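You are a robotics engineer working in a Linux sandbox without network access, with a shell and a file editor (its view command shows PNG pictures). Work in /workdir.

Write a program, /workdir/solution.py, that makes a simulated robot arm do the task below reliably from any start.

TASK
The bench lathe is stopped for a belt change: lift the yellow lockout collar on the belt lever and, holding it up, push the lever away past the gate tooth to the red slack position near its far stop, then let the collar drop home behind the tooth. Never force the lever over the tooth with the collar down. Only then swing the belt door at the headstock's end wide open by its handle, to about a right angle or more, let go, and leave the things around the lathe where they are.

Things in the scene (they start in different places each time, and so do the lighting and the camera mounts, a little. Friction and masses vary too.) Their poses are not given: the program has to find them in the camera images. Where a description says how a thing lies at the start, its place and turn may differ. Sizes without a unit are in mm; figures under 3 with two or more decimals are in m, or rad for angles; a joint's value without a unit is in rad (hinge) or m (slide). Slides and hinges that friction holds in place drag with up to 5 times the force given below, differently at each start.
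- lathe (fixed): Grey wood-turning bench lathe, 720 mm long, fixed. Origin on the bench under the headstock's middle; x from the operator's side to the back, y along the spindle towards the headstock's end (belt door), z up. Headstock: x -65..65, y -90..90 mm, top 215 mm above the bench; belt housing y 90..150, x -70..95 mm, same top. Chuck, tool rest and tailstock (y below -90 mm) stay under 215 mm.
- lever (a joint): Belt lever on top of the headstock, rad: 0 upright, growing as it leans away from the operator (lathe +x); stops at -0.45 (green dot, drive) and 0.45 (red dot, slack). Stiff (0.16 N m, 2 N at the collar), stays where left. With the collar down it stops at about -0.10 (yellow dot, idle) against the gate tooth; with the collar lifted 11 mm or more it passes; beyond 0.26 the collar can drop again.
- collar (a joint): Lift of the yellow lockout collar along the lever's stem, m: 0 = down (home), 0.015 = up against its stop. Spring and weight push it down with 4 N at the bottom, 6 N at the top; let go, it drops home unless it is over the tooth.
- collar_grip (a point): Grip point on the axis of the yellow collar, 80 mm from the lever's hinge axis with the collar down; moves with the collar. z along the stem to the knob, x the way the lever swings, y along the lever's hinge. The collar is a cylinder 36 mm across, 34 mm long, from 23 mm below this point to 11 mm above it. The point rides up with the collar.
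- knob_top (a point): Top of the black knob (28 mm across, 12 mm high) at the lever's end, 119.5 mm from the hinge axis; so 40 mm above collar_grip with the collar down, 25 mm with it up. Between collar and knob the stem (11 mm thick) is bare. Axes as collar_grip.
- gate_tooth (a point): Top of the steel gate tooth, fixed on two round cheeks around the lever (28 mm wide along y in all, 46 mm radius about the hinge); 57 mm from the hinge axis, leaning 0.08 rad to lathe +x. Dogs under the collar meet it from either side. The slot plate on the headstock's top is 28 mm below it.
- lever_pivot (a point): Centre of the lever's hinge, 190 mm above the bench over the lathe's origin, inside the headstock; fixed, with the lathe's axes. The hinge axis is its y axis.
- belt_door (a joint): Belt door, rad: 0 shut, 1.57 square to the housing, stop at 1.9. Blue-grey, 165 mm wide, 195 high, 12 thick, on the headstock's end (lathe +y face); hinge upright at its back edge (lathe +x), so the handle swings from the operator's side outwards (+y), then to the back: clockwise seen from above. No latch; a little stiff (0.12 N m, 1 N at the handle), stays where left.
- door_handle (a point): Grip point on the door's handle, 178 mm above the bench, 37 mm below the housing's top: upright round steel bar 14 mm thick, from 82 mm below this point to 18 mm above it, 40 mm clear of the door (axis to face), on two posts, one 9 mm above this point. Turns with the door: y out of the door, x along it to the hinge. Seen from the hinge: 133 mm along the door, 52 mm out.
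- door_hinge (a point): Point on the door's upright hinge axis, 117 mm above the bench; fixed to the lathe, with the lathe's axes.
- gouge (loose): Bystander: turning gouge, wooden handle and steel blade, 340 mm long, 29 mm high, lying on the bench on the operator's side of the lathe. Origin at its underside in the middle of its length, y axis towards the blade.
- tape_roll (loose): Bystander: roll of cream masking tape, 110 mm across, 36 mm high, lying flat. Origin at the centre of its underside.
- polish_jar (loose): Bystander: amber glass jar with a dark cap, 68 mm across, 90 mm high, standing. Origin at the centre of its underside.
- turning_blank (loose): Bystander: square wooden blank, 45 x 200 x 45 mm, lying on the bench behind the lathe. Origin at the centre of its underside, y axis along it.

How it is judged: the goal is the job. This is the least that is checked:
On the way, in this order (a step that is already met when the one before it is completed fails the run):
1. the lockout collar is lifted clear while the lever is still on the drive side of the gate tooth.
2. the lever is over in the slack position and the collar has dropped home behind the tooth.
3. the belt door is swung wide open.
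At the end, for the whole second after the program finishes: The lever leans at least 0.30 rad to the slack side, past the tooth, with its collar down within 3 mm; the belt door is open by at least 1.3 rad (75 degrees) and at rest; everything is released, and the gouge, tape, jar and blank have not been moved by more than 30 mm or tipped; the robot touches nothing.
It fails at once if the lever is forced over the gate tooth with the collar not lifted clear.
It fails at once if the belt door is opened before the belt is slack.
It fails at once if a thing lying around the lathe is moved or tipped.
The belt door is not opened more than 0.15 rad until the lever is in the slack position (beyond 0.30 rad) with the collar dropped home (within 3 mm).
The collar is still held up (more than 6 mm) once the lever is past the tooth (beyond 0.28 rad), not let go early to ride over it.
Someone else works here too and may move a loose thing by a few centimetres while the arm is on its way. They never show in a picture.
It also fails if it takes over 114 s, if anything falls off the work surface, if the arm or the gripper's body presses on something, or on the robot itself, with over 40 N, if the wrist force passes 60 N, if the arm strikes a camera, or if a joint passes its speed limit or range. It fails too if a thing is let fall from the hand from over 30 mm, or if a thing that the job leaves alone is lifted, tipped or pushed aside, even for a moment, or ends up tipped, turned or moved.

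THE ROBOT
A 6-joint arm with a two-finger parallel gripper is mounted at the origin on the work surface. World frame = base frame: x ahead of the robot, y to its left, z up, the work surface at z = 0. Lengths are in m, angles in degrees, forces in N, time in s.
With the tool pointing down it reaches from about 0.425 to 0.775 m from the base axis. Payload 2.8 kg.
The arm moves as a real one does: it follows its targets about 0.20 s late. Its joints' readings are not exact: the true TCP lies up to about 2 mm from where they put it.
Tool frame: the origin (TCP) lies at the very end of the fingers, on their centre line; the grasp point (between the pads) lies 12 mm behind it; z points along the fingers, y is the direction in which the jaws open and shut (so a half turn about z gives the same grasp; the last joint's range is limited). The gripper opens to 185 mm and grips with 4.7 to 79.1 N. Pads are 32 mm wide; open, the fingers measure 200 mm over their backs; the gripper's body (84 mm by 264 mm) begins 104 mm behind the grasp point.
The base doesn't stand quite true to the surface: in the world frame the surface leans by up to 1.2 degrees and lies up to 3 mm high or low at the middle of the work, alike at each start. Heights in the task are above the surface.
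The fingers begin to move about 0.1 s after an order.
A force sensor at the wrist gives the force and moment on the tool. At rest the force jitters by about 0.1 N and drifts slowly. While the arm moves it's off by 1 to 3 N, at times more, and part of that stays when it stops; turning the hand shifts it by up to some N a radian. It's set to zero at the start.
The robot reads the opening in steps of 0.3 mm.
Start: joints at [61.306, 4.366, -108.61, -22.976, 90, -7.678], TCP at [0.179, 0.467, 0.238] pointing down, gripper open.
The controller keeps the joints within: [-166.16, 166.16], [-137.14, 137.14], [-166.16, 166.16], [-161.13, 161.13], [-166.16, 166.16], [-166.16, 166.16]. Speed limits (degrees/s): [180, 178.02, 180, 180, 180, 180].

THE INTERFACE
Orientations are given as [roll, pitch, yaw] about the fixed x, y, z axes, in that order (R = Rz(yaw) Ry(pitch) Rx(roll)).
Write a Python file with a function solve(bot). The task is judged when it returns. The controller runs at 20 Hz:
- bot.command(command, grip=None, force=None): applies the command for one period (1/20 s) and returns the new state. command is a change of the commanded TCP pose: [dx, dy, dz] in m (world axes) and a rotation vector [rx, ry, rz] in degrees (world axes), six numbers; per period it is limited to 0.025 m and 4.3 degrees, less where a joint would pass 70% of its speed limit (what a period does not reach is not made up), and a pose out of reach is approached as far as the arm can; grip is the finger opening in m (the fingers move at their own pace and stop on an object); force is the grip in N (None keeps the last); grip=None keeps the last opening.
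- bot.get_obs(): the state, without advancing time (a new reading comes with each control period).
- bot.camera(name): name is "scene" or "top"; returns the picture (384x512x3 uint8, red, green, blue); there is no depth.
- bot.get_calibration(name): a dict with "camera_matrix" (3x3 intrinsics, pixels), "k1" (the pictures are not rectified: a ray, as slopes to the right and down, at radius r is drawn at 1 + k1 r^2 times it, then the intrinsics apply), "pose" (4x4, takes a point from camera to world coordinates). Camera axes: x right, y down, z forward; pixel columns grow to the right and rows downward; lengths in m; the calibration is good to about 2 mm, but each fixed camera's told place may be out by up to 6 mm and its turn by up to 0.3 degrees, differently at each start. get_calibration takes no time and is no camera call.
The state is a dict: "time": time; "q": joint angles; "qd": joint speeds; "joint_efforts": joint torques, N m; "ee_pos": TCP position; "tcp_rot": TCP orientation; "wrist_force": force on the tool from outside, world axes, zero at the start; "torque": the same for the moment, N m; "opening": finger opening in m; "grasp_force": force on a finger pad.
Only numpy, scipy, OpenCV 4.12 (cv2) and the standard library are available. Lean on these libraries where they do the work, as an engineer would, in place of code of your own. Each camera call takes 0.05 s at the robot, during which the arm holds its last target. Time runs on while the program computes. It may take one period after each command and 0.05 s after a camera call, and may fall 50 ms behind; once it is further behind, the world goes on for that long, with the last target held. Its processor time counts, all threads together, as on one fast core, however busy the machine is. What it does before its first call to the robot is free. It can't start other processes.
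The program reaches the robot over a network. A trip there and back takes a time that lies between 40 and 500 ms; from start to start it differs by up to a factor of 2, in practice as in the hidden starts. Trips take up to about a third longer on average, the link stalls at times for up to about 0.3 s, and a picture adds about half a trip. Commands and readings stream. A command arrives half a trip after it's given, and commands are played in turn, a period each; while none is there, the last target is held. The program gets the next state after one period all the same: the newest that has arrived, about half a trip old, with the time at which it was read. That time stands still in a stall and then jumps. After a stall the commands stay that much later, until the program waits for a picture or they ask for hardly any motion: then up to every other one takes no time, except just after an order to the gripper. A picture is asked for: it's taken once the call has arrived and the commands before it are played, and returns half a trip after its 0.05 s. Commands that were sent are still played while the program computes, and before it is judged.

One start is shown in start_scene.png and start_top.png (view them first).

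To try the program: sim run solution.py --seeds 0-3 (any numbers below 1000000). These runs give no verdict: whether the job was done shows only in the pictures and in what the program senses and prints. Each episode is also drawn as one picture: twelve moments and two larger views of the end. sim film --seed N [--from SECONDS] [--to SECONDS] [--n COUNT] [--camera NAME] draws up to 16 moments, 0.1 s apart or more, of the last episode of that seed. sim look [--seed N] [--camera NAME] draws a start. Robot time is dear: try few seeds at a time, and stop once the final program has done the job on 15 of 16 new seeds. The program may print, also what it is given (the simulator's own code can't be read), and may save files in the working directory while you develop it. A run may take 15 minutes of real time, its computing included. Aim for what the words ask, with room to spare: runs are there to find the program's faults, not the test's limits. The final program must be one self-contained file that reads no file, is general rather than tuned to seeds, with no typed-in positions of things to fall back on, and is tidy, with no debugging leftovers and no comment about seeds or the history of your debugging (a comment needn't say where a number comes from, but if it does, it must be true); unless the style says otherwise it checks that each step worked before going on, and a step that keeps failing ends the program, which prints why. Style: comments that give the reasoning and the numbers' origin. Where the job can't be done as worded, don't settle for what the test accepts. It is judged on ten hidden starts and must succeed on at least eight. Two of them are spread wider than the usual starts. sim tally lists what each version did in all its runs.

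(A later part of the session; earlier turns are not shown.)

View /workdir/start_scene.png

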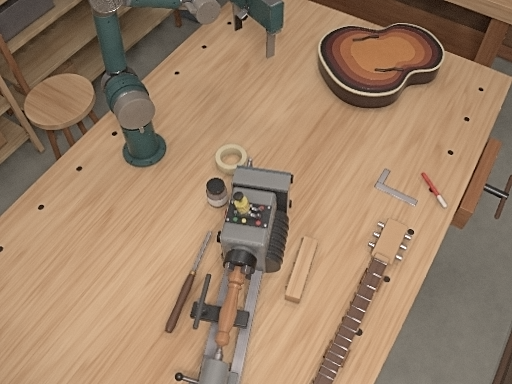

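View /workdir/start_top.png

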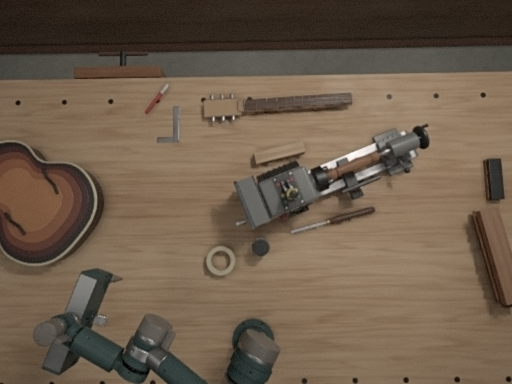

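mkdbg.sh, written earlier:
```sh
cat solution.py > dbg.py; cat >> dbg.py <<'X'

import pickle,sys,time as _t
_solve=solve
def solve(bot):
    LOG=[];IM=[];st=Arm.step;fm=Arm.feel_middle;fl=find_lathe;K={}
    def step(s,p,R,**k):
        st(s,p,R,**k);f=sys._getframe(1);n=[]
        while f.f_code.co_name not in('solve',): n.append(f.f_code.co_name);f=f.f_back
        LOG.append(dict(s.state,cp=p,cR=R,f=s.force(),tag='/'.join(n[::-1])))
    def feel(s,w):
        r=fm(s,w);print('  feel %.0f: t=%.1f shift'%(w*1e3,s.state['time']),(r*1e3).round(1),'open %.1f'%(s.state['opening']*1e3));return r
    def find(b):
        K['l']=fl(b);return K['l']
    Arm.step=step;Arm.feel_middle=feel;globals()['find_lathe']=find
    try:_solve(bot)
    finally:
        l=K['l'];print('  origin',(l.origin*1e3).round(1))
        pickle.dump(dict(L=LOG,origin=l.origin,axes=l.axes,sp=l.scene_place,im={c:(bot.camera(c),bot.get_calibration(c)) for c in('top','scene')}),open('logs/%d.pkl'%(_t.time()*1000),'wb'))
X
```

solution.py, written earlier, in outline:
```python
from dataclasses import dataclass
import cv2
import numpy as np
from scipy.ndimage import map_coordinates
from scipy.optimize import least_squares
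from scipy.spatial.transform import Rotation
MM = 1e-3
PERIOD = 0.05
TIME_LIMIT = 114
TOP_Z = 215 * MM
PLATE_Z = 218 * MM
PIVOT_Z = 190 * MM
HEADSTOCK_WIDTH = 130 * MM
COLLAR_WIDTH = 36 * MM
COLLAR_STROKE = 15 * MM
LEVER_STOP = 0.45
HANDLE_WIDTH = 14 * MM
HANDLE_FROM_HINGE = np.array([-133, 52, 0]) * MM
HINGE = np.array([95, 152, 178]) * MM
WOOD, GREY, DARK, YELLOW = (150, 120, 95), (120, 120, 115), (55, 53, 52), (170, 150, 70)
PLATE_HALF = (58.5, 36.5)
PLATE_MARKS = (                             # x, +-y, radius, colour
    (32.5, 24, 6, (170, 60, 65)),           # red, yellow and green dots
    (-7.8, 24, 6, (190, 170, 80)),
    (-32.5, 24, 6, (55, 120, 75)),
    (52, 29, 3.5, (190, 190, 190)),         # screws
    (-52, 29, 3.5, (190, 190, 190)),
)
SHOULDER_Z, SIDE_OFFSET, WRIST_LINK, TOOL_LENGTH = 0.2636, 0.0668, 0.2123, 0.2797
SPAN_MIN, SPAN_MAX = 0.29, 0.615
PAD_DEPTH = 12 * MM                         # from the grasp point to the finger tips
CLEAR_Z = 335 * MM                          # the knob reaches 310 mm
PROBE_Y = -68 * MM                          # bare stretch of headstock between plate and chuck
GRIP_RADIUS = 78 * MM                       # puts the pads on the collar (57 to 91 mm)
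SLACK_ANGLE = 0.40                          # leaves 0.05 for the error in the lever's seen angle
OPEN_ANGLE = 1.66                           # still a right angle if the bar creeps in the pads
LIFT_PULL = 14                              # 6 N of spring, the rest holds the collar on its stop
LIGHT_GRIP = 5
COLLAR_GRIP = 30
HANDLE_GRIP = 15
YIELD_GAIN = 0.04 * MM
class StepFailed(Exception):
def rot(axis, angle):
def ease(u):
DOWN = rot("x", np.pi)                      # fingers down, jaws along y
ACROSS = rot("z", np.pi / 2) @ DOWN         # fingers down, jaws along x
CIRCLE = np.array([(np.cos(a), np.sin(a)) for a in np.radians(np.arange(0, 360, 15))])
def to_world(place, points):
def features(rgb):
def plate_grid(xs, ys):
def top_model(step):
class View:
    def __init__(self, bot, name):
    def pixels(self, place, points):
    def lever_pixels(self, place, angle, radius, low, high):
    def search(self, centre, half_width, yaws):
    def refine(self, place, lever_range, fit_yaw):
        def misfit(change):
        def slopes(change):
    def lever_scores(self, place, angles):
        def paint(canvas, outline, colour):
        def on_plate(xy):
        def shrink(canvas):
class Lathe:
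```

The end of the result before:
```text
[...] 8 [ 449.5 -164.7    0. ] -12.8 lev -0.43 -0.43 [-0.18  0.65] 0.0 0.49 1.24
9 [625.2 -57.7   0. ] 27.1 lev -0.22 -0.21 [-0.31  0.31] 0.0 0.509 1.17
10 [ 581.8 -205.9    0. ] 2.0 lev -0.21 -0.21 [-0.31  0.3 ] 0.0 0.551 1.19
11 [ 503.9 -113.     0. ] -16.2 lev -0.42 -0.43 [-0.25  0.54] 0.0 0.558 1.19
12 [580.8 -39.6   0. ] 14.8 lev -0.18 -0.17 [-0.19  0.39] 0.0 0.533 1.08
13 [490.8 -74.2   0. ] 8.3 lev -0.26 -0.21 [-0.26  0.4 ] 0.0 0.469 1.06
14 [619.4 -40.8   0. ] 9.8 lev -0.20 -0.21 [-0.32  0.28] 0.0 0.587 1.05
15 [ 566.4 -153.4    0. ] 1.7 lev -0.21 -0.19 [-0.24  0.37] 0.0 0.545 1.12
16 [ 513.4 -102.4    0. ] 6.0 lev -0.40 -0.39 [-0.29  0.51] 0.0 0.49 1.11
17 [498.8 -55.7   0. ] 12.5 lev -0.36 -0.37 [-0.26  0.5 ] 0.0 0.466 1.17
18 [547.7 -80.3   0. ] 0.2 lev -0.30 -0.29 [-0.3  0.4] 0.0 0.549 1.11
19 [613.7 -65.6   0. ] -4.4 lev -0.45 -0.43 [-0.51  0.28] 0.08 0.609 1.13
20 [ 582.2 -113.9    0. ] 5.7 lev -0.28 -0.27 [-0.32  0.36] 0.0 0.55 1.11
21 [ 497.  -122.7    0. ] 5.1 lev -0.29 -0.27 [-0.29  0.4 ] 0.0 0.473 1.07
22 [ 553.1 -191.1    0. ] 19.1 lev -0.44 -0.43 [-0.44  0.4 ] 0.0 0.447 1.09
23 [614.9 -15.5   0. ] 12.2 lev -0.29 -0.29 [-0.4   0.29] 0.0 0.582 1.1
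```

```bash
cd /workdir; sh mkdbg.sh; sim run dbg.py --seeds 1
cat > pl.py <<'E'
import pickle,glob,sys,numpy as np,cv2
from solution import *
fs=sorted(glob.glob('logs/*.pkl'))[-int(sys.argv[1]):]
np.set_printoptions(precision=1,suppress=True,linewidth=170)
for f in fs:
    d=pickle.load(open(f,'rb'));A=d['axes'];last=None;print(f)
    for i,l in enumerate(d['L']):
        t=l['tag'];fol='follow' in t
        if (fol and i%16==0) or (len(sys.argv)>2 and (i+1==len(d['L']) or d['L'][i+1]['tag']!=t)):
            p=A.T@(l['ee_pos']-d['origin']);F=A.T@l['f'];R=Rotation.from_euler('xyz',l['tcp_rot'],degrees=True).as_matrix();g=p-.012*A.T@R[:,2]
            if 'door' in t: v=g-HINGE;r=np.hypot(*v[:2]);a=np.arctan2(52,-133)-np.arctan2(v[1],v[0]);e=v/r*[1,1,0];F=np.array([F@e,F@[e[1],-e[0],0],F[2]]);w=v[2]
            else: v=g-(0,0,.19);r=np.hypot(v[0],v[2]);a=np.arctan2(v[0],v[2]);e=v/r*[1,0,1];F=np.array([F@e,F@[e[2],0,-e[0]],F[1]]);w=v[1]
            print('%6.2f %-42s a=%.3f r=%.1f w=%.1f'%(l['time'],t[:42],a,r*1e3,w*1e3),'F(rad,tan,ax)',F,'op %.1f %.0f'%(l['opening']*1e3,l['grasp_force']))
E
python3 pl.py 1 v
```

```text
seed 1: ran (36.0 s, 0.92 s of it while the program computed)
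  peaks (forces smoothed over 0.04 s; joint_speed as a share of its limit): {'wrist_N': 33.61, 'joint_speed': 0.61}
  printed:
    lathe at [ 0.638 -0.018], lever at -0.40 rad
      feel 130: t=16.5 shift [2.  0.6 0. ] open 132.9
      feel 36: t=22.9 shift [ 2.6 -8.1  0. ] open 50.5
    collar lifted 13.8 mm, pulling 6.1 N
    stopped: the lever jammed at -0.18 rad
      origin [642.8 -25.4  -2.1]
seed 1 drawn, picture: /workdir/pics/film_28_1.png
1 run
logs/1799223831229.pkl
  1.69 feel_headstock/open_jaws                   a=-1.361 r=299.2 w=609.5 F(rad,tan,ax) [0.1 0.  0.1] op 184.7 0
  4.94 feel_headstock/move                        a=-0.141 r=163.5 w=-12.1 F(rad,tan,ax) [-0.   2.   0.8] op 49.9 0
  5.85 feel_headstock/arrive/move                 a=-0.012 r=106.4 w=-59.6 F(rad,tan,ax) [-0.   1.9  1.6] op 49.9 0
  6.59 feel_headstock/arrive/settle/hold          a=-0.038 r=49.4 w=-59.6 F(rad,tan,ax) [-0.1  2.   1.5] op 49.9 0
  6.79 feel_headstock/arrive/tare/hold            a=-0.041 r=48.7 w=-59.5 F(rad,tan,ax) [-0.1  2.   1.5] op 49.9 0
 11.98 feel_headstock                             a=-0.052 r=37.1 w=-59.5 F(rad,tan,ax) [ 5.4 -4.2  2.1] op 49.9 3
 12.23 feel_headstock/move                        a=-0.051 r=37.0 w=-59.5 F(rad,tan,ax) [12.1 -9.8  5. ] op 49.9 6
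 12.64 feel_headstock/hold                        a=-0.080 r=38.9 w=-58.8 F(rad,tan,ax) [-0.3 -0.1  0. ] op 49.9 0
 12.69 feel_headstock/open_jaws                   a=-0.068 r=40.9 w=-59.0 F(rad,tan,ax) [ 0.4 -0.2  0.1] op 49.9 0
 13.78 feel_headstock/open_jaws/hold              a=-0.044 r=47.4 w=-59.5 F(rad,tan,ax) [-0.1 -0.   0. ] op 182.2 0
 14.38 feel_headstock/arrive/move                 a=-0.015 r=47.5 w=-60.3 F(rad,tan,ax) [ 1.2 -0.2 -0.1] op 184.1 0
 15.17 feel_headstock/arrive/settle/hold          a=-0.092 r=21.7 w=-59.6 F(rad,tan,ax) [ 0.1 -0.2 -0. ] op 184.1 0
 15.37 feel_headstock/arrive/tare/hold            a=-0.095 r=21.5 w=-59.6 F(rad,tan,ax) [ 0.1 -0.1 -0.2] op 184.1 0
 15.42 feel_headstock/feel/feel_middle/squeeze    a=-0.096 r=21.5 w=-59.5 F(rad,tan,ax) [ 0.1  0.1 -0.2] op 184.1 0
 16.47 feel_headstock/feel/feel_middle/squeeze/ho a=-0.069 r=21.3 w=-59.5 F(rad,tan,ax) [-4.4  9.8 -0.8] op 132.9 5
 16.52 feel_headstock/open_jaws                   a=-0.070 r=21.3 w=-59.5 F(rad,tan,ax) [-4.6  9.7 -0.8] op 132.9 5
 17.17 feel_headstock/open_jaws/hold              a=-0.075 r=21.3 w=-59.6 F(rad,tan,ax) [-0.  -0.1 -0.3] op 178.5 0
 18.07 feel_headstock/move                        a=-0.017 r=83.5 w=-59.7 F(rad,tan,ax) [0.4 0.9 0.4] op 180.0 0
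 19.87 slacken_belt/move                          a=-0.157 r=157.5 w=-4.7 F(rad,tan,ax) [-0.3 -5.3 -2.1] op 180.0 0
 19.92 slacken_belt/open_jaws                     a=-0.164 r=157.5 w=-3.0 F(rad,tan,ax) [ 0.  -5.8 -2. ] op 180.0 0
 20.93 slacken_belt/arrive/move                   a=-0.269 r=113.2 w=8.4 F(rad,tan,ax) [ 0.2 -6.4 -1.7] op 80.2 0
 21.67 slacken_belt/arrive/settle/hold            a=-0.393 r=78.9 w=8.5 F(rad,tan,ax) [ 1.3 -6.1 -1.1] op 79.9 0
 21.86 slacken_belt/arrive/tare/hold              a=-0.395 r=78.5 w=8.7 F(rad,tan,ax) [ 1.3 -6.  -1. ] op 79.9 0
 21.91 slacken_belt/feel/feel_middle/squeeze      a=-0.396 r=78.4 w=8.8 F(rad,tan,ax) [-0.2 -0.2 -0.1] op 79.9 0
 22.87 slacken_belt/feel/feel_middle/squeeze/hold a=-0.403 r=78.3 w=7.3 F(rad,tan,ax) [ -2.8   4.2 -10. ] op 50.5 5
 22.90 slacken_belt/open_jaws                     a=-0.403 r=78.3 w=7.4 F(rad,tan,ax) [ -2.8   4.2 -10. ] op 50.5 5
 22.97 slacken_belt/open_jaws/hold                a=-0.403 r=78.3 w=7.3 F(rad,tan,ax) [-2.8  4.1 -9.9] op 50.5 5
 23.21 slacken_belt/arrive/move                   a=-0.403 r=78.3 w=7.4 F(rad,tan,ax) [-2.8  4.2 -9.9] op 50.5 5
 23.99 slacken_belt/arrive/settle/hold            a=-0.399 r=78.1 w=0.4 F(rad,tan,ax) [-0.3  0.   0.2] op 49.9 0
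 24.19 slacken_belt/arrive/tare/hold              a=-0.398 r=78.3 w=0.1 F(rad,tan,ax) [-0.2 -0.1 -0. ] op 49.9 0
 24.24 slacken_belt/squeeze                       a=-0.398 r=78.3 w=0.1 F(rad,tan,ax) [ 0.1 -0.1 -0.1] op 49.9 0
 25.09 slacken_belt/squeeze/hold                  a=-0.398 r=78.3 w=-0.2 F(rad,tan,ax) [-1.6  0.4 -1. ] op 35.6 30
 26.40 slacken_belt/move                          a=-0.407 r=87.8 w=-0.3 F(rad,tan,ax) [-5.7  6.1 -4.8] op 35.6 30
 27.12 slacken_belt/settle/hold                   a=-0.409 r=92.1 w=-0.4 F(rad,tan,ax) [-6.1  6.1 -5.2] op 35.6 30
 27.32 slacken_belt/hold                          a=-0.408 r=92.1 w=-0.4 F(rad,tan,ax) [-6.1  6.3 -5.1] op 35.6 30
 27.88 slacken_belt/follow                        a=-0.409 r=92.1 w=-0.4 F(rad,tan,ax) [-6.2  5.1 -5.4] op 35.6 30
 28.68 slacken_belt/follow                        a=-0.392 r=93.1 w=-0.5 F(rad,tan,ax) [-6.  -3.7  2. ] op 35.6 30
 29.48 slacken_belt/follow                        a=-0.338 r=93.5 w=-0.4 F(rad,tan,ax) [-20.1  -4.2  -4.4] op 35.6 30
 30.28 slacken_belt/follow                        a=-0.268 r=93.6 w=-0.4 F(rad,tan,ax) [-25.   -3.4  -5.8] op 35.6 30
 30.48 slacken_belt/follow                        a=-0.256 r=93.7 w=-0.4 F(rad,tan,ax) [-32.3  -2.4  -7.3] op 35.6 30
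 31.68 slacken_belt/put_down/move                 a=-0.141 r=90.8 w=-0.5 F(rad,tan,ax) [-5.1 -8.1  3.4] op 35.6 30
 32.46 slacken_belt/put_down/settle/hold          a=-0.140 r=85.7 w=-0.5 F(rad,tan,ax) [-4.  -9.2  3.7] op 35.6 30
 32.52 slacken_belt/put_down/open_jaws            a=-0.140 r=85.7 w=-0.5 F(rad,tan,ax) [-4.  -8.9  3.6] op 35.6 30
 33.08 slacken_belt/put_down/open_jaws/hold       a=-0.133 r=85.6 w=-0.8 F(rad,tan,ax) [ 1.   0.1 -0.2] op 68.0 0
 33.71 slacken_belt/put_down/move                 a=-0.145 r=89.1 w=-0.5 F(rad,tan,ax) [-0.8  0.7  0.9] op 69.9 0
```

```bash
cd /workdir; cat > pl2.py <<'E'
import pickle,glob,sys,numpy as np
from solution import *
np.set_printoptions(precision=1,suppress=True,linewidth=200)
d=pickle.load(open(sorted(glob.glob('logs/*.pkl'))[-int(sys.argv[4])],'rb'));A=d['axes']
def pol(p,R):
    v=A.T@(p-.012*R[:,2]-d['origin'])-(0,0,.19);z=A.T@R[:,2];return np.arctan2(v[0],v[2]),np.hypot(v[0],v[2])*1e3,v[1]*1e3,np.arctan2(-z[0],-z[2])
for l in d['L'][::int(sys.argv[3])]:
    if float(sys.argv[1])<l['time']<float(sys.argv[2]):
        R=Rotation.from_euler('xyz',l['tcp_rot'],degrees=True).as_matrix();m=pol(l['ee_pos'],R)
        print('%.2f %-16s'%(l['time'],l['tag'][-16:]),'cmd %.3f %.1f %.1f %.3f'%pol(l['cp'],l['cR']),'| act %.3f %.1f %.1f %.3f'%m,rot('y',m[0]).T@A.T@l['f'],l['q'],'%.1f'%l['grasp_force'])
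E
python3 pl2.py 24.8 34 2 1
```

View /workdir/pics/film_28_1.png

```text
24.84 elt/squeeze/hold cmd -0.400 78.0 -0.0 -0.560 | act -0.398 78.3 -0.2 -0.561 [ 0.3 -0.9 -1.4] [ -17.2   19.2 -122.6  -79.1  107.7  -30.5] 30.0
24.95 elt/squeeze/hold cmd -0.400 78.0 -0.0 -0.560 | act -0.398 78.4 -0.2 -0.561 [ 0.2 -0.8 -1.6] [ -17.2   19.2 -122.6  -79.1  107.7  -30.5] 30.0
25.05 elt/squeeze/hold cmd -0.400 78.0 -0.0 -0.560 | act -0.398 78.3 -0.2 -0.561 [ 0.2 -0.9 -1.6] [ -17.2   19.2 -122.6  -79.1  107.7  -30.5] 30.0
25.14 lacken_belt/move cmd -0.400 78.1 -0.0 -0.560 | act -0.398 78.4 -0.2 -0.561 [ 0.3 -0.9 -1.6] [ -17.2   19.2 -122.6  -79.1  107.7  -30.5] 30.0
25.24 lacken_belt/move cmd -0.400 78.6 -0.0 -0.560 | act -0.398 78.3 -0.2 -0.561 [ 0.3 -0.9 -1.7] [ -17.2   19.2 -122.6  -79.1  107.7  -30.5] 30.0
25.35 lacken_belt/move cmd -0.400 79.5 0.0 -0.560 | act -0.398 78.4 -0.2 -0.561 [ 0.2 -1.  -1.6] [ -17.2   19.2 -122.6  -79.1  107.7  -30.5] 30.0
25.45 lacken_belt/move cmd -0.400 80.9 0.0 -0.560 | act -0.398 78.4 -0.2 -0.561 [ 0.3 -0.9 -1.6] [ -17.2   19.2 -122.6  -79.1  107.7  -30.5] 30.0
25.55 lacken_belt/move cmd -0.400 82.4 -0.0 -0.560 | act -0.398 78.3 -0.2 -0.561 [ 1.2 -1.4 -0.4] [ -17.2   19.2 -122.6  -79.1  107.7  -30.5] 30.0
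25.65 lacken_belt/move cmd -0.400 84.2 0.0 -0.560 | act -0.398 78.3 -0.2 -0.561 [ 0.9 -1.6  2.6] [ -17.2   19.2 -122.6  -79.   107.7  -30.5] 30.0
25.74 lacken_belt/move cmd -0.400 86.0 -0.0 -0.560 | act -0.398 78.3 -0.2 -0.560 [ 1.6 -1.5  4.3] [ -17.2   19.1 -122.5  -78.9  107.7  -30.5] 30.0
25.85 lacken_belt/move cmd -0.400 87.8 -0.0 -0.560 | act -0.405 78.7 -0.2 -0.558 [ 6.4 -4.4 -4.4] [ -17.2   19.  -122.5  -78.6  107.7  -30.5] 29.9
25.94 lacken_belt/move cmd -0.400 89.6 -0.0 -0.560 | act -0.405 80.0 -0.2 -0.558 [ 6.4 -4.4 -4.3] [ -17.3   18.7 -122.5  -78.3  107.7  -30.6] 29.9
26.04 lacken_belt/move cmd -0.400 91.1 -0.0 -0.560 | act -0.408 81.5 -0.2 -0.558 [ 6.7 -4.8 -4.6] [ -17.3   18.4 -122.5  -78.   107.7  -30.6] 29.9
26.14 lacken_belt/move cmd -0.400 92.5 -0.0 -0.560 | act -0.407 83.2 -0.2 -0.558 [ 5.6 -4.7 -5.1] [ -17.3   18.1 -122.5  -77.7  107.7  -30.7] 29.9
26.24 lacken_belt/move cmd -0.400 93.4 0.0 -0.560 | act -0.407 85.0 -0.3 -0.558 [ 6.4 -4.7 -5.4] [ -17.4   17.8 -122.5  -77.3  107.7  -30.7] 29.9
26.34 lacken_belt/move cmd -0.400 93.9 -0.0 -0.560 | act -0.407 86.8 -0.3 -0.558 [ 6.4 -4.6 -5.6] [ -17.4   17.5 -122.4  -77.   107.8  -30.7] 29.9
26.88 belt/settle/hold cmd -0.400 94.0 -0.0 -0.560 | act -0.408 92.0 -0.4 -0.557 [ 6.1 -5.1 -6.1] [ -17.6   16.6 -122.4  -75.9  107.8  -30.9] 29.9
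26.98 belt/settle/hold cmd -0.400 94.0 -0.0 -0.560 | act -0.408 92.1 -0.4 -0.557 [ 6.2 -5.1 -6.1] [ -17.6   16.5 -122.4  -75.8  107.8  -30.9] 29.9
27.07 belt/settle/hold cmd -0.400 94.0 -0.0 -0.560 | act -0.408 92.1 -0.4 -0.557 [ 6.3 -5.  -6.2] [ -17.6   16.5 -122.4  -75.8  107.8  -30.9] 29.9
27.18 lacken_belt/hold cmd -0.400 94.0 -0.0 -0.560 | act -0.408 92.1 -0.4 -0.557 [ 6.3 -5.1 -6.1] [ -17.6   16.5 -122.4  -75.8  107.8  -30.9] 29.9
27.27 lacken_belt/hold cmd -0.400 94.0 -0.0 -0.560 | act -0.408 92.1 -0.4 -0.557 [ 6.2 -5.1 -6.2] [ -17.6   16.5 -122.4  -75.8  107.8  -30.9] 29.9
27.38 cken_belt/follow cmd -0.400 94.0 -0.0 -0.560 | act -0.408 92.1 -0.4 -0.557 [ 6.3 -5.1 -6.2] [ -17.6   16.5 -122.4  -75.8  107.8  -30.9] 29.9
27.48 cken_belt/follow cmd -0.399 94.0 -0.0 -0.559 | act -0.408 92.1 -0.4 -0.557 [ 6.3 -5.1 -6.2] [ -17.6   16.5 -122.4  -75.8  107.8  -30.9] 29.9
27.57 cken_belt/follow cmd -0.398 94.1 -0.1 -0.558 | act -0.408 92.1 -0.4 -0.557 [ 6.3 -5.1 -6.2] [ -17.6   16.5 -122.4  -75.8  107.8  -30.9] 29.9
27.67 cken_belt/follow cmd -0.397 94.1 -0.1 -0.557 | act -0.408 92.1 -0.4 -0.557 [ 6.2 -5.1 -6.1] [ -17.6   16.5 -122.4  -75.8  107.8  -30.9] 29.9
27.77 cken_belt/follow cmd -0.394 94.1 -0.1 -0.554 | act -0.408 92.1 -0.4 -0.557 [ 5.9 -5.  -6.1] [ -17.6   16.5 -122.4  -75.8  107.8  -30.9] 29.9
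27.88 cken_belt/follow cmd -0.392 94.2 -0.1 -0.552 | act -0.409 92.1 -0.4 -0.557 [ 5.1 -5.4 -6.2] [ -17.6   16.5 -122.3  -75.8  107.8  -30.9] 29.9
27.98 cken_belt/follow cmd -0.388 94.2 -0.1 -0.548 | act -0.409 92.0 -0.4 -0.556 [ 4.9 -5.1 -6.1] [ -17.6   16.5 -122.3  -75.6  107.8  -30.9] 29.9
28.07 cken_belt/follow cmd -0.385 94.2 -0.2 -0.545 | act -0.409 92.0 -0.4 -0.555 [ 4.4 -4.8 -6.2] [ -17.6   16.5 -122.2  -75.4  107.8  -30.9] 29.9
28.18 cken_belt/follow cmd -0.381 94.3 -0.2 -0.541 | act -0.409 91.9 -0.5 -0.553 [ 3.4 -4.2 -6.1] [ -17.6   16.4 -122.1  -75.1  107.8  -30.9] 29.9
28.27 cken_belt/follow cmd -0.376 94.3 -0.2 -0.536 | act -0.409 91.8 -0.5 -0.551 [ 2.8 -2.2 -6.1] [ -17.6   16.4 -121.9  -74.8  107.8  -30.9] 29.9
28.38 cken_belt/follow cmd -0.371 94.3 -0.2 -0.531 | act -0.409 91.7 -0.6 -0.548 [ 2.3  1.4 -6.1] [ -17.6   16.3 -121.7  -74.4  107.8  -30.9] 29.9
28.48 cken_belt/follow cmd -0.365 94.4 -0.2 -0.525 | act -0.407 91.9 -0.6 -0.544 [-1.1  2.8 -5.7] [ -17.5   16.2 -121.5  -73.9  107.6  -30.9] 29.9
28.58 cken_belt/follow cmd -0.359 94.4 -0.2 -0.519 | act -0.402 92.4 -0.6 -0.539 [-2.8  2.  -5.9] [ -17.3   16.  -121.2  -73.3  107.3  -30.9] 30.0
28.68 cken_belt/follow cmd -0.353 94.4 -0.2 -0.513 | act -0.392 93.1 -0.5 -0.536 [-3.7  2.  -6. ] [ -17.2   15.9 -120.9  -72.7  107.   -30.9] 30.0
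28.78 cken_belt/follow cmd -0.346 94.5 -0.2 -0.506 | act -0.385 93.4 -0.5 -0.531 [-3.7  0.8 -7.8] [ -17.1   15.8 -120.5  -72.   106.8  -30.9] 30.0
28.88 cken_belt/follow cmd -0.339 94.5 -0.2 -0.499 | act -0.379 93.5 -0.5 -0.525 [-3.9 -0.3 -9.6] [ -17.    15.7 -120.1  -71.3  106.6  -30.8] 30.0
28.98 cken_belt/follow cmd -0.331 94.5 -0.2 -0.491 | act -0.373 93.5 -0.5 -0.519 [ -4.   -1.  -11.6] [ -16.8   15.6 -119.7  -70.6  106.3  -30.7] 30.0
29.07 cken_belt/follow cmd -0.323 94.5 -0.2 -0.483 | act -0.367 93.5 -0.5 -0.514 [ -4.   -1.8 -13.3] [ -16.7   15.6 -119.3  -69.8  106.1  -30.7] 30.0
29.18 cken_belt/follow cmd -0.315 94.5 -0.2 -0.475 | act -0.360 93.5 -0.4 -0.507 [ -4.2  -2.4 -15.2] [ -16.5   15.5 -118.7  -68.9  105.8  -30.6] 30.0
29.27 cken_belt/follow cmd -0.306 94.5 -0.2 -0.466 | act -0.354 93.5 -0.4 -0.500 [ -4.3  -3.1 -16.9] [ -16.4   15.4 -118.2  -68.   105.6  -30.6] 30.0
29.38 cken_belt/follow cmd -0.298 94.5 -0.2 -0.458 | act -0.346 93.5 -0.5 -0.493 [ -4.1  -3.6 -18.6] [ -16.3   15.3 -117.7  -67.1  105.3  -30.6] 30.0
29.48 cken_belt/follow cmd -0.288 94.5 -0.2 -0.448 | act -0.338 93.5 -0.4 -0.484 [ -4.2  -4.4 -20.1] [ -16.1   15.3 -117.1  -66.   105.   -30.5] 30.0
29.57 cken_belt/follow cmd -0.279 94.4 -0.2 -0.439 | act -0.330 93.5 -0.4 -0.477 [ -3.9  -4.6 -20. ] [ -15.9   15.2 -116.5  -65.   104.7  -30.5] 30.0
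29.68 cken_belt/follow cmd -0.269 94.4 -0.2 -0.429 | act -0.322 93.5 -0.4 -0.469 [ -4.   -4.5 -20. ] [ -15.7   15.2 -115.8  -63.9  104.4  -30.4] 30.0
29.77 cken_belt/follow cmd -0.259 94.4 -0.3 -0.419 | act -0.313 93.5 -0.5 -0.460 [ -4.5  -4.2 -19.4] [ -15.6   15.1 -115.2  -62.8  104.1  -30.3] 30.0
29.88 cken_belt/follow cmd -0.248 94.4 -0.3 -0.408 | act -0.303 93.5 -0.4 -0.451 [ -4.1  -4.5 -20.1] [ -15.4   15.1 -114.5  -61.7  103.7  -30.3] 30.0
29.98 cken_belt/follow cmd -0.238 94.3 -0.3 -0.398 | act -0.294 93.5 -0.4 -0.442 [ -4.1  -4.3 -19.9] [ -15.2   15.1 -113.7  -60.5  103.4  -30.2] 30.0
30.06 cken_belt/follow cmd -0.227 94.3 -0.3 -0.387 | act -0.286 93.5 -0.5 -0.434 [ -3.9  -4.7 -20.4] [ -15.    15.1 -113.1  -59.5  103.1  -30.1] 30.0
30.18 cken_belt/follow cmd -0.216 94.3 -0.3 -0.376 | act -0.276 93.5 -0.4 -0.422 [ -3.9  -4.8 -22.2] [ -14.8   15.1 -112.2  -58.   102.7  -30.1] 30.0
30.28 cken_belt/follow cmd -0.204 94.3 -0.4 -0.364 | act -0.268 93.6 -0.4 -0.410 [ -3.4  -5.8 -25. ] [ -14.6   15.1 -111.3  -56.6  102.3  -30. ] 30.0
30.38 cken_belt/follow cmd -0.193 94.2 -0.4 -0.353 | act -0.261 93.6 -0.4 -0.399 [ -2.8  -6.3 -28.2] [ -14.4   15.1 -110.5  -55.3  101.9  -29.9] 30.0
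30.48 cken_belt/follow cmd -0.181 94.1 -0.4 -0.341 | act -0.256 93.7 -0.4 -0.388 [ -2.4  -7.3 -32.3] [ -14.2   15.1 -109.6  -53.9  101.5  -29.8] 30.0
30.57 lt/put_down/move cmd -0.181 93.8 -0.4 -0.341 | act -0.249 93.7 -0.4 -0.377 [ -2.4  -7.7 -32.4] [ -14.    15.2 -108.8  -52.6  101.1  -29.7] 30.0
30.68 lt/put_down/move cmd -0.181 93.0 -0.4 -0.341 | act -0.236 93.7 -0.4 -0.365 [ -2.5  -7.1 -31.7] [ -13.8   15.3 -107.8  -51.2  100.7  -29.6] 30.0
30.78 lt/put_down/move cmd -0.181 91.8 -0.4 -0.341 | act -0.224 93.7 -0.4 -0.354 [ -3.   -7.  -30.9] [ -13.6   15.4 -106.8  -49.8  100.3  -29.5] 30.0
30.88 lt/put_down/move cmd -0.181 90.3 -0.4 -0.341 | act -0.214 93.7 -0.4 -0.345 [ -2.8  -7.  -31.9] [ -13.4   15.5 -106.1  -48.7  100.   -29.4] 30.0
30.97 lt/put_down/move cmd -0.181 88.5 -0.4 -0.341 | act -0.208 93.6 -0.4 -0.341 [ -2.9  -6.8 -30.3] [ -13.3   15.6 -105.7  -48.2   99.9  -29.4] 30.0
31.07 lt/put_down/move cmd -0.181 86.6 -0.4 -0.341 | act -0.202 93.6 -0.4 -0.340 [ -3.5  -5.9 -26.7] [ -13.2   15.7 -105.5  -48.1   99.8  -29.3] 30.0
31.18 lt/put_down/move cmd -0.181 84.8 -0.4 -0.341 | act -0.198 93.5 -0.5 -0.340 [ -4.1  -5.3 -18.8] [ -13.2   15.8 -105.4  -48.1   99.8  -29.3] 30.0
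31.27 lt/put_down/move cmd -0.181 83.0 -0.4 -0.341 | act -0.192 93.4 -0.5 -0.341 [ -5.   -3.8 -13.4] [ -13.2   15.8 -105.4  -48.2   99.8  -29.3] 30.0
31.38 lt/put_down/move cmd -0.181 81.5 -0.4 -0.341 | act -0.176 93.3 -0.5 -0.344 [-7.6  1.  -6.3] [ -13.1   16.  -105.4  -48.6   99.8  -29.3] 30.0
31.47 lt/put_down/move cmd -0.181 80.3 -0.4 -0.341 | act -0.162 92.7 -0.5 -0.347 [-8.1  2.1 -5.1] [ -13.1   16.2 -105.4  -49.    99.8  -29.3] 30.1
31.58 lt/put_down/move cmd -0.181 79.4 -0.4 -0.341 | act -0.147 91.9 -0.5 -0.350 [-8.1  3.5 -5.2] [ -13.    16.4 -105.4  -49.4   99.8  -29.2] 30.1
31.68 lt/put_down/move cmd -0.181 79.1 -0.4 -0.341 | act -0.141 90.8 -0.5 -0.351 [-8.1  3.4 -5.1] [ -13.    16.6 -105.5  -49.7   99.8  -29.2] 30.1
32.22 down/settle/hold cmd -0.181 79.1 -0.4 -0.341 | act -0.140 85.8 -0.5 -0.351 [-9.1  3.6 -4. ] [ -12.9   17.2 -105.9  -50.6   99.8  -29.2] 30.1
32.32 down/settle/hold cmd -0.181 79.1 -0.4 -0.341 | act -0.140 85.7 -0.5 -0.351 [-9.2  3.5 -3.9] [ -12.9   17.2 -105.9  -50.7   99.8  -29.2] 30.1
32.40 down/settle/hold cmd -0.181 79.1 -0.4 -0.341 | act -0.140 85.7 -0.5 -0.351 [-9.1  3.5 -4.1] [ -12.9   17.2 -105.9  -50.7   99.8  -29.2] 30.1
32.52 t_down/open_jaws cmd -0.181 79.1 -0.4 -0.341 | act -0.140 85.7 -0.5 -0.351 [-8.9  3.6 -4. ] [ -12.9   17.2 -105.9  -50.7   99.8  -29.2] 30.1
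32.62 n/open_jaws/hold cmd -0.181 79.1 -0.4 -0.341 | act -0.140 85.7 -0.5 -0.351 [-9.2  3.7 -4.1] [ -12.9   17.2 -105.9  -50.7   99.8  -29.2] 30.1
32.73 n/open_jaws/hold cmd -0.181 79.1 -0.4 -0.341 | act -0.140 85.7 -0.5 -0.351 [-9.1  3.7 -4. ] [ -12.9   17.2 -105.9  -50.7   99.8  -29.2] 30.1
32.82 n/open_jaws/hold cmd -0.181 79.1 -0.4 -0.341 | act -0.139 85.7 -0.5 -0.351 [-8.9  3.7 -3.9] [ -12.9   17.2 -105.9  -50.7   99.8  -29.2] 30.1
32.92 n/open_jaws/hold cmd -0.181 79.1 -0.4 -0.341 | act -0.125 87.4 -1.1 -0.356 [0.6 0.  1.3] [ -12.9   17.2 -105.9  -51.    99.8  -29.2] 0.0
33.02 n/open_jaws/hold cmd -0.181 79.1 -0.4 -0.341 | act -0.126 86.9 -1.0 -0.355 [ 0.3 -0.2  1.7] [ -12.9   17.2 -105.9  -51.    99.8  -29.2] 0.0
33.12 lt/put_down/move cmd -0.175 80.4 -0.4 -0.335 | act -0.140 84.4 -0.5 -0.351 [-0.1 -0.1  0.7] [ -12.9   17.3 -106.   -51.    99.8  -29.2] 0.0
33.22 lt/put_down/move cmd -0.138 89.5 -0.4 -0.295 | act -0.153 82.2 -0.1 -0.348 [ 0.3 -0.1  0.9] [ -12.9   17.4 -106.2  -51.    99.8  -29.2] 0.0
33.32 lt/put_down/move cmd -0.092 104.6 -0.3 -0.228 | act -0.160 81.1 0.1 -0.346 [ 0.4 -0.3  0.7] [ -12.9   17.4 -106.3  -51.    99.8  -29.2] 0.0
33.42 lt/put_down/move cmd -0.052 122.3 -0.2 -0.151 | act -0.163 80.7 0.2 -0.345 [ 0.4 -0.2  0.8] [ -12.9   17.5 -106.3  -51.    99.8  -29.2] 0.0
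33.52 lt/put_down/move cmd -0.023 139.3 -0.1 -0.077 | act -0.189 78.5 0.9 -0.333 [-1.  0. -0.] [ -12.9   17.5 -106.   -49.9   99.8  -29.1] 0.0
33.62 lt/put_down/move cmd -0.006 152.0 -0.0 -0.022 | act -0.195 79.4 0.3 -0.296 [-0.5 -0.1 -0.6] [ -12.6   17.5 -103.4  -45.3   98.9  -28.9] 0.0
33.71 lt/put_down/move cmd 0.000 157.0 0.0 -0.000 | act -0.145 89.1 -0.5 -0.251 [ 0.7  0.9 -0.8] [-12.   17.5 -98.3 -38.1  97.5 -28.5] 0.0
```

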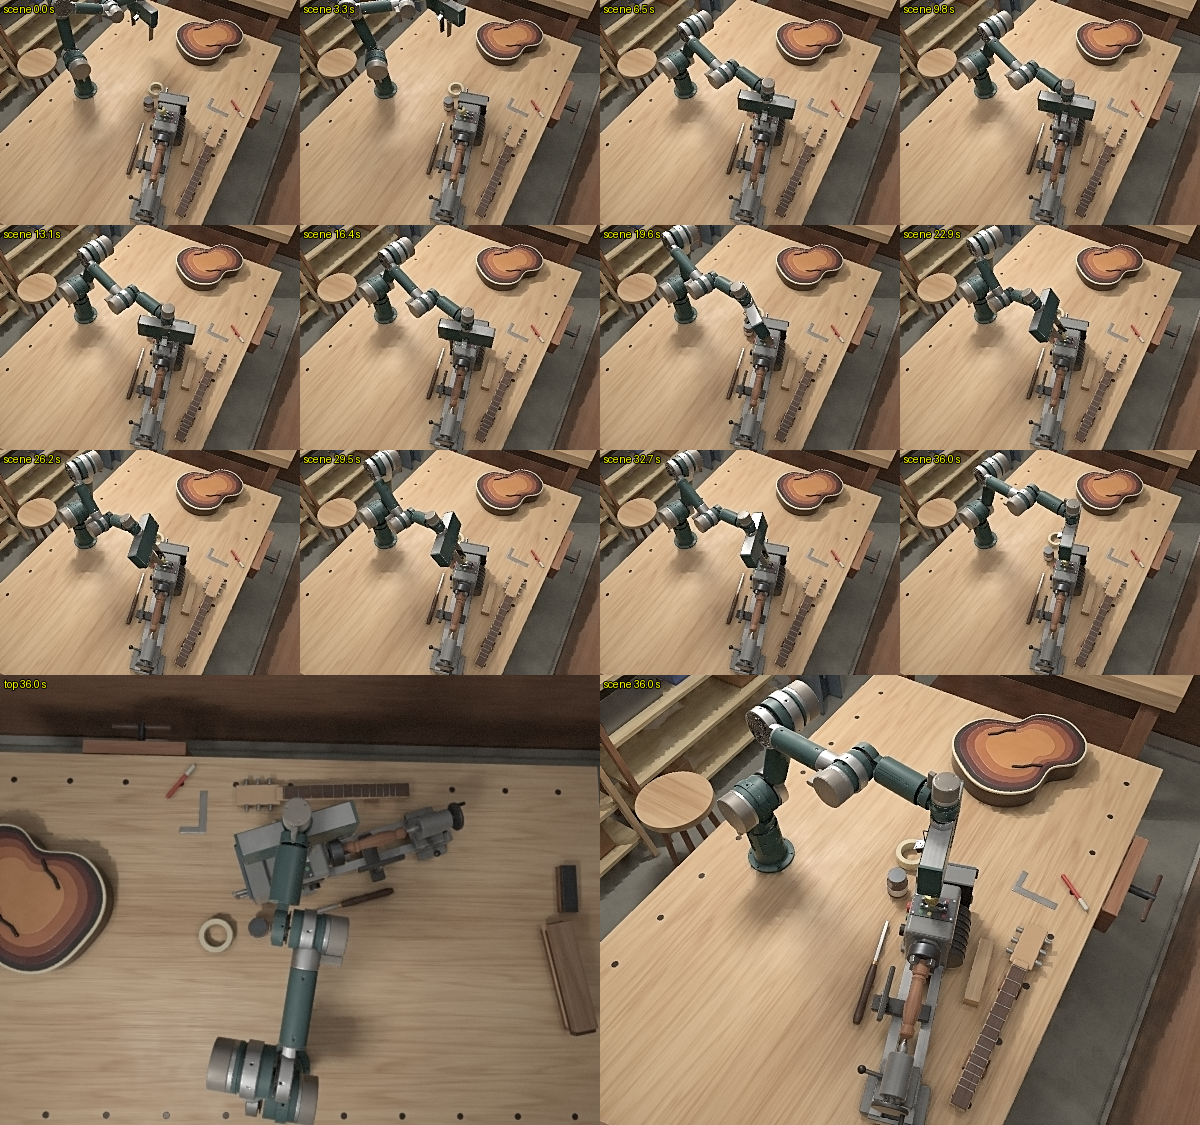

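```bash
cd /workdir; cat > jl.py <<'E'
import pickle,glob,sys,numpy as np,cv2
from solution import *
def fk(q):
    q=np.radians(q);R=rot('z',q[0]);p=np.array([0,0,.2636])
    R=R@rot('y',q[1]);p=p+R@[0,0,.3639]
    R=R@rot('y',-q[2]);p=p+R@[0,0,.2775]
    R=R@rot('y',q[3]);p=p+R@[0,.0668,.2123]
    R=R@rot('z',q[4]);p=p+R@[0,-.2797,0]
    return p,R@rot('y',-q[5])
def plot(series,t,fn,H=230,W=1800):
    ims=[]
    for name,Y in series:
        Y=np.array(Y).reshape(len(t),-1);im=np.full((H,W,3),255,'u1');m=np.abs(Y).max()*1.05+1e-9
        X=(t-t[0])/(t[-1]-t[0])*(W-1)
        for s in range(int(t[0])+1,int(t[-1])+1):
            x=int((s-t[0])/(t[-1]-t[0])*W);cv2.line(im,(x,0),(x,H),(230,230,230));cv2.putText(im,str(s),(x,H-3),0,.35,(0,0,0))
        cv2.line(im,(0,H//2),(W,H//2),(150,150,150));cv2.line(im,(0,H-1),(W,H-1),(0,0,0))
        for k in range(Y.shape[1]):cv2.polylines(im,[np.c_[X,H/2*(1-Y[:,k]/m)].astype('i4')],False,[(0,0,255),(0,160,0),(255,0,0),(0,0,0),(200,0,200),(0,170,220)][k],1,cv2.LINE_AA)
        cv2.putText(im,'%s +-%.2f (r,g,b,k,m)'%(name,m),(5,15),0,.5,(0,0,0));ims.append(im)
    cv2.imwrite(fn,np.vstack(ims))
if __name__=='__main__':
    d=pickle.load(open(sorted(glob.glob('logs/*.pkl'))[-1],'rb'));L=[l for l in d['L'] if l['time']>float(sys.argv[1])]
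    l=L[0];C=fk(l['q'])[1].T@Rotation.from_euler('xyz',l['tcp_rot'],degrees=True).as_matrix()
    Q=np.array([least_squares(lambda q:np.r_[fk(q)[0]-l['cp'],(fk(q)[1][:,1]+l['cR'][:,2])*.3],l['q'],method='trf').x for l in L])
    q=np.array([l['q'] for l in L]);t=np.array([l['time'] for l in L]);k=int(sys.argv[2])
    E=np.array([l['joint_efforts'] for l in L])
    plot([('qerr',(Q[:-k]-q[k:])[:,:5]),('qd',[l['qd'][:5] for l in L[k:]]),('q',(q-q[0])[k:,:5]),('eff',(E-E[0])[k:,:5]),('F',[l['f'] for l in L[k:]])],t[k:],'z.png',H=280)
E
python3 jl.py 22 9
```

View /workdir/z.png

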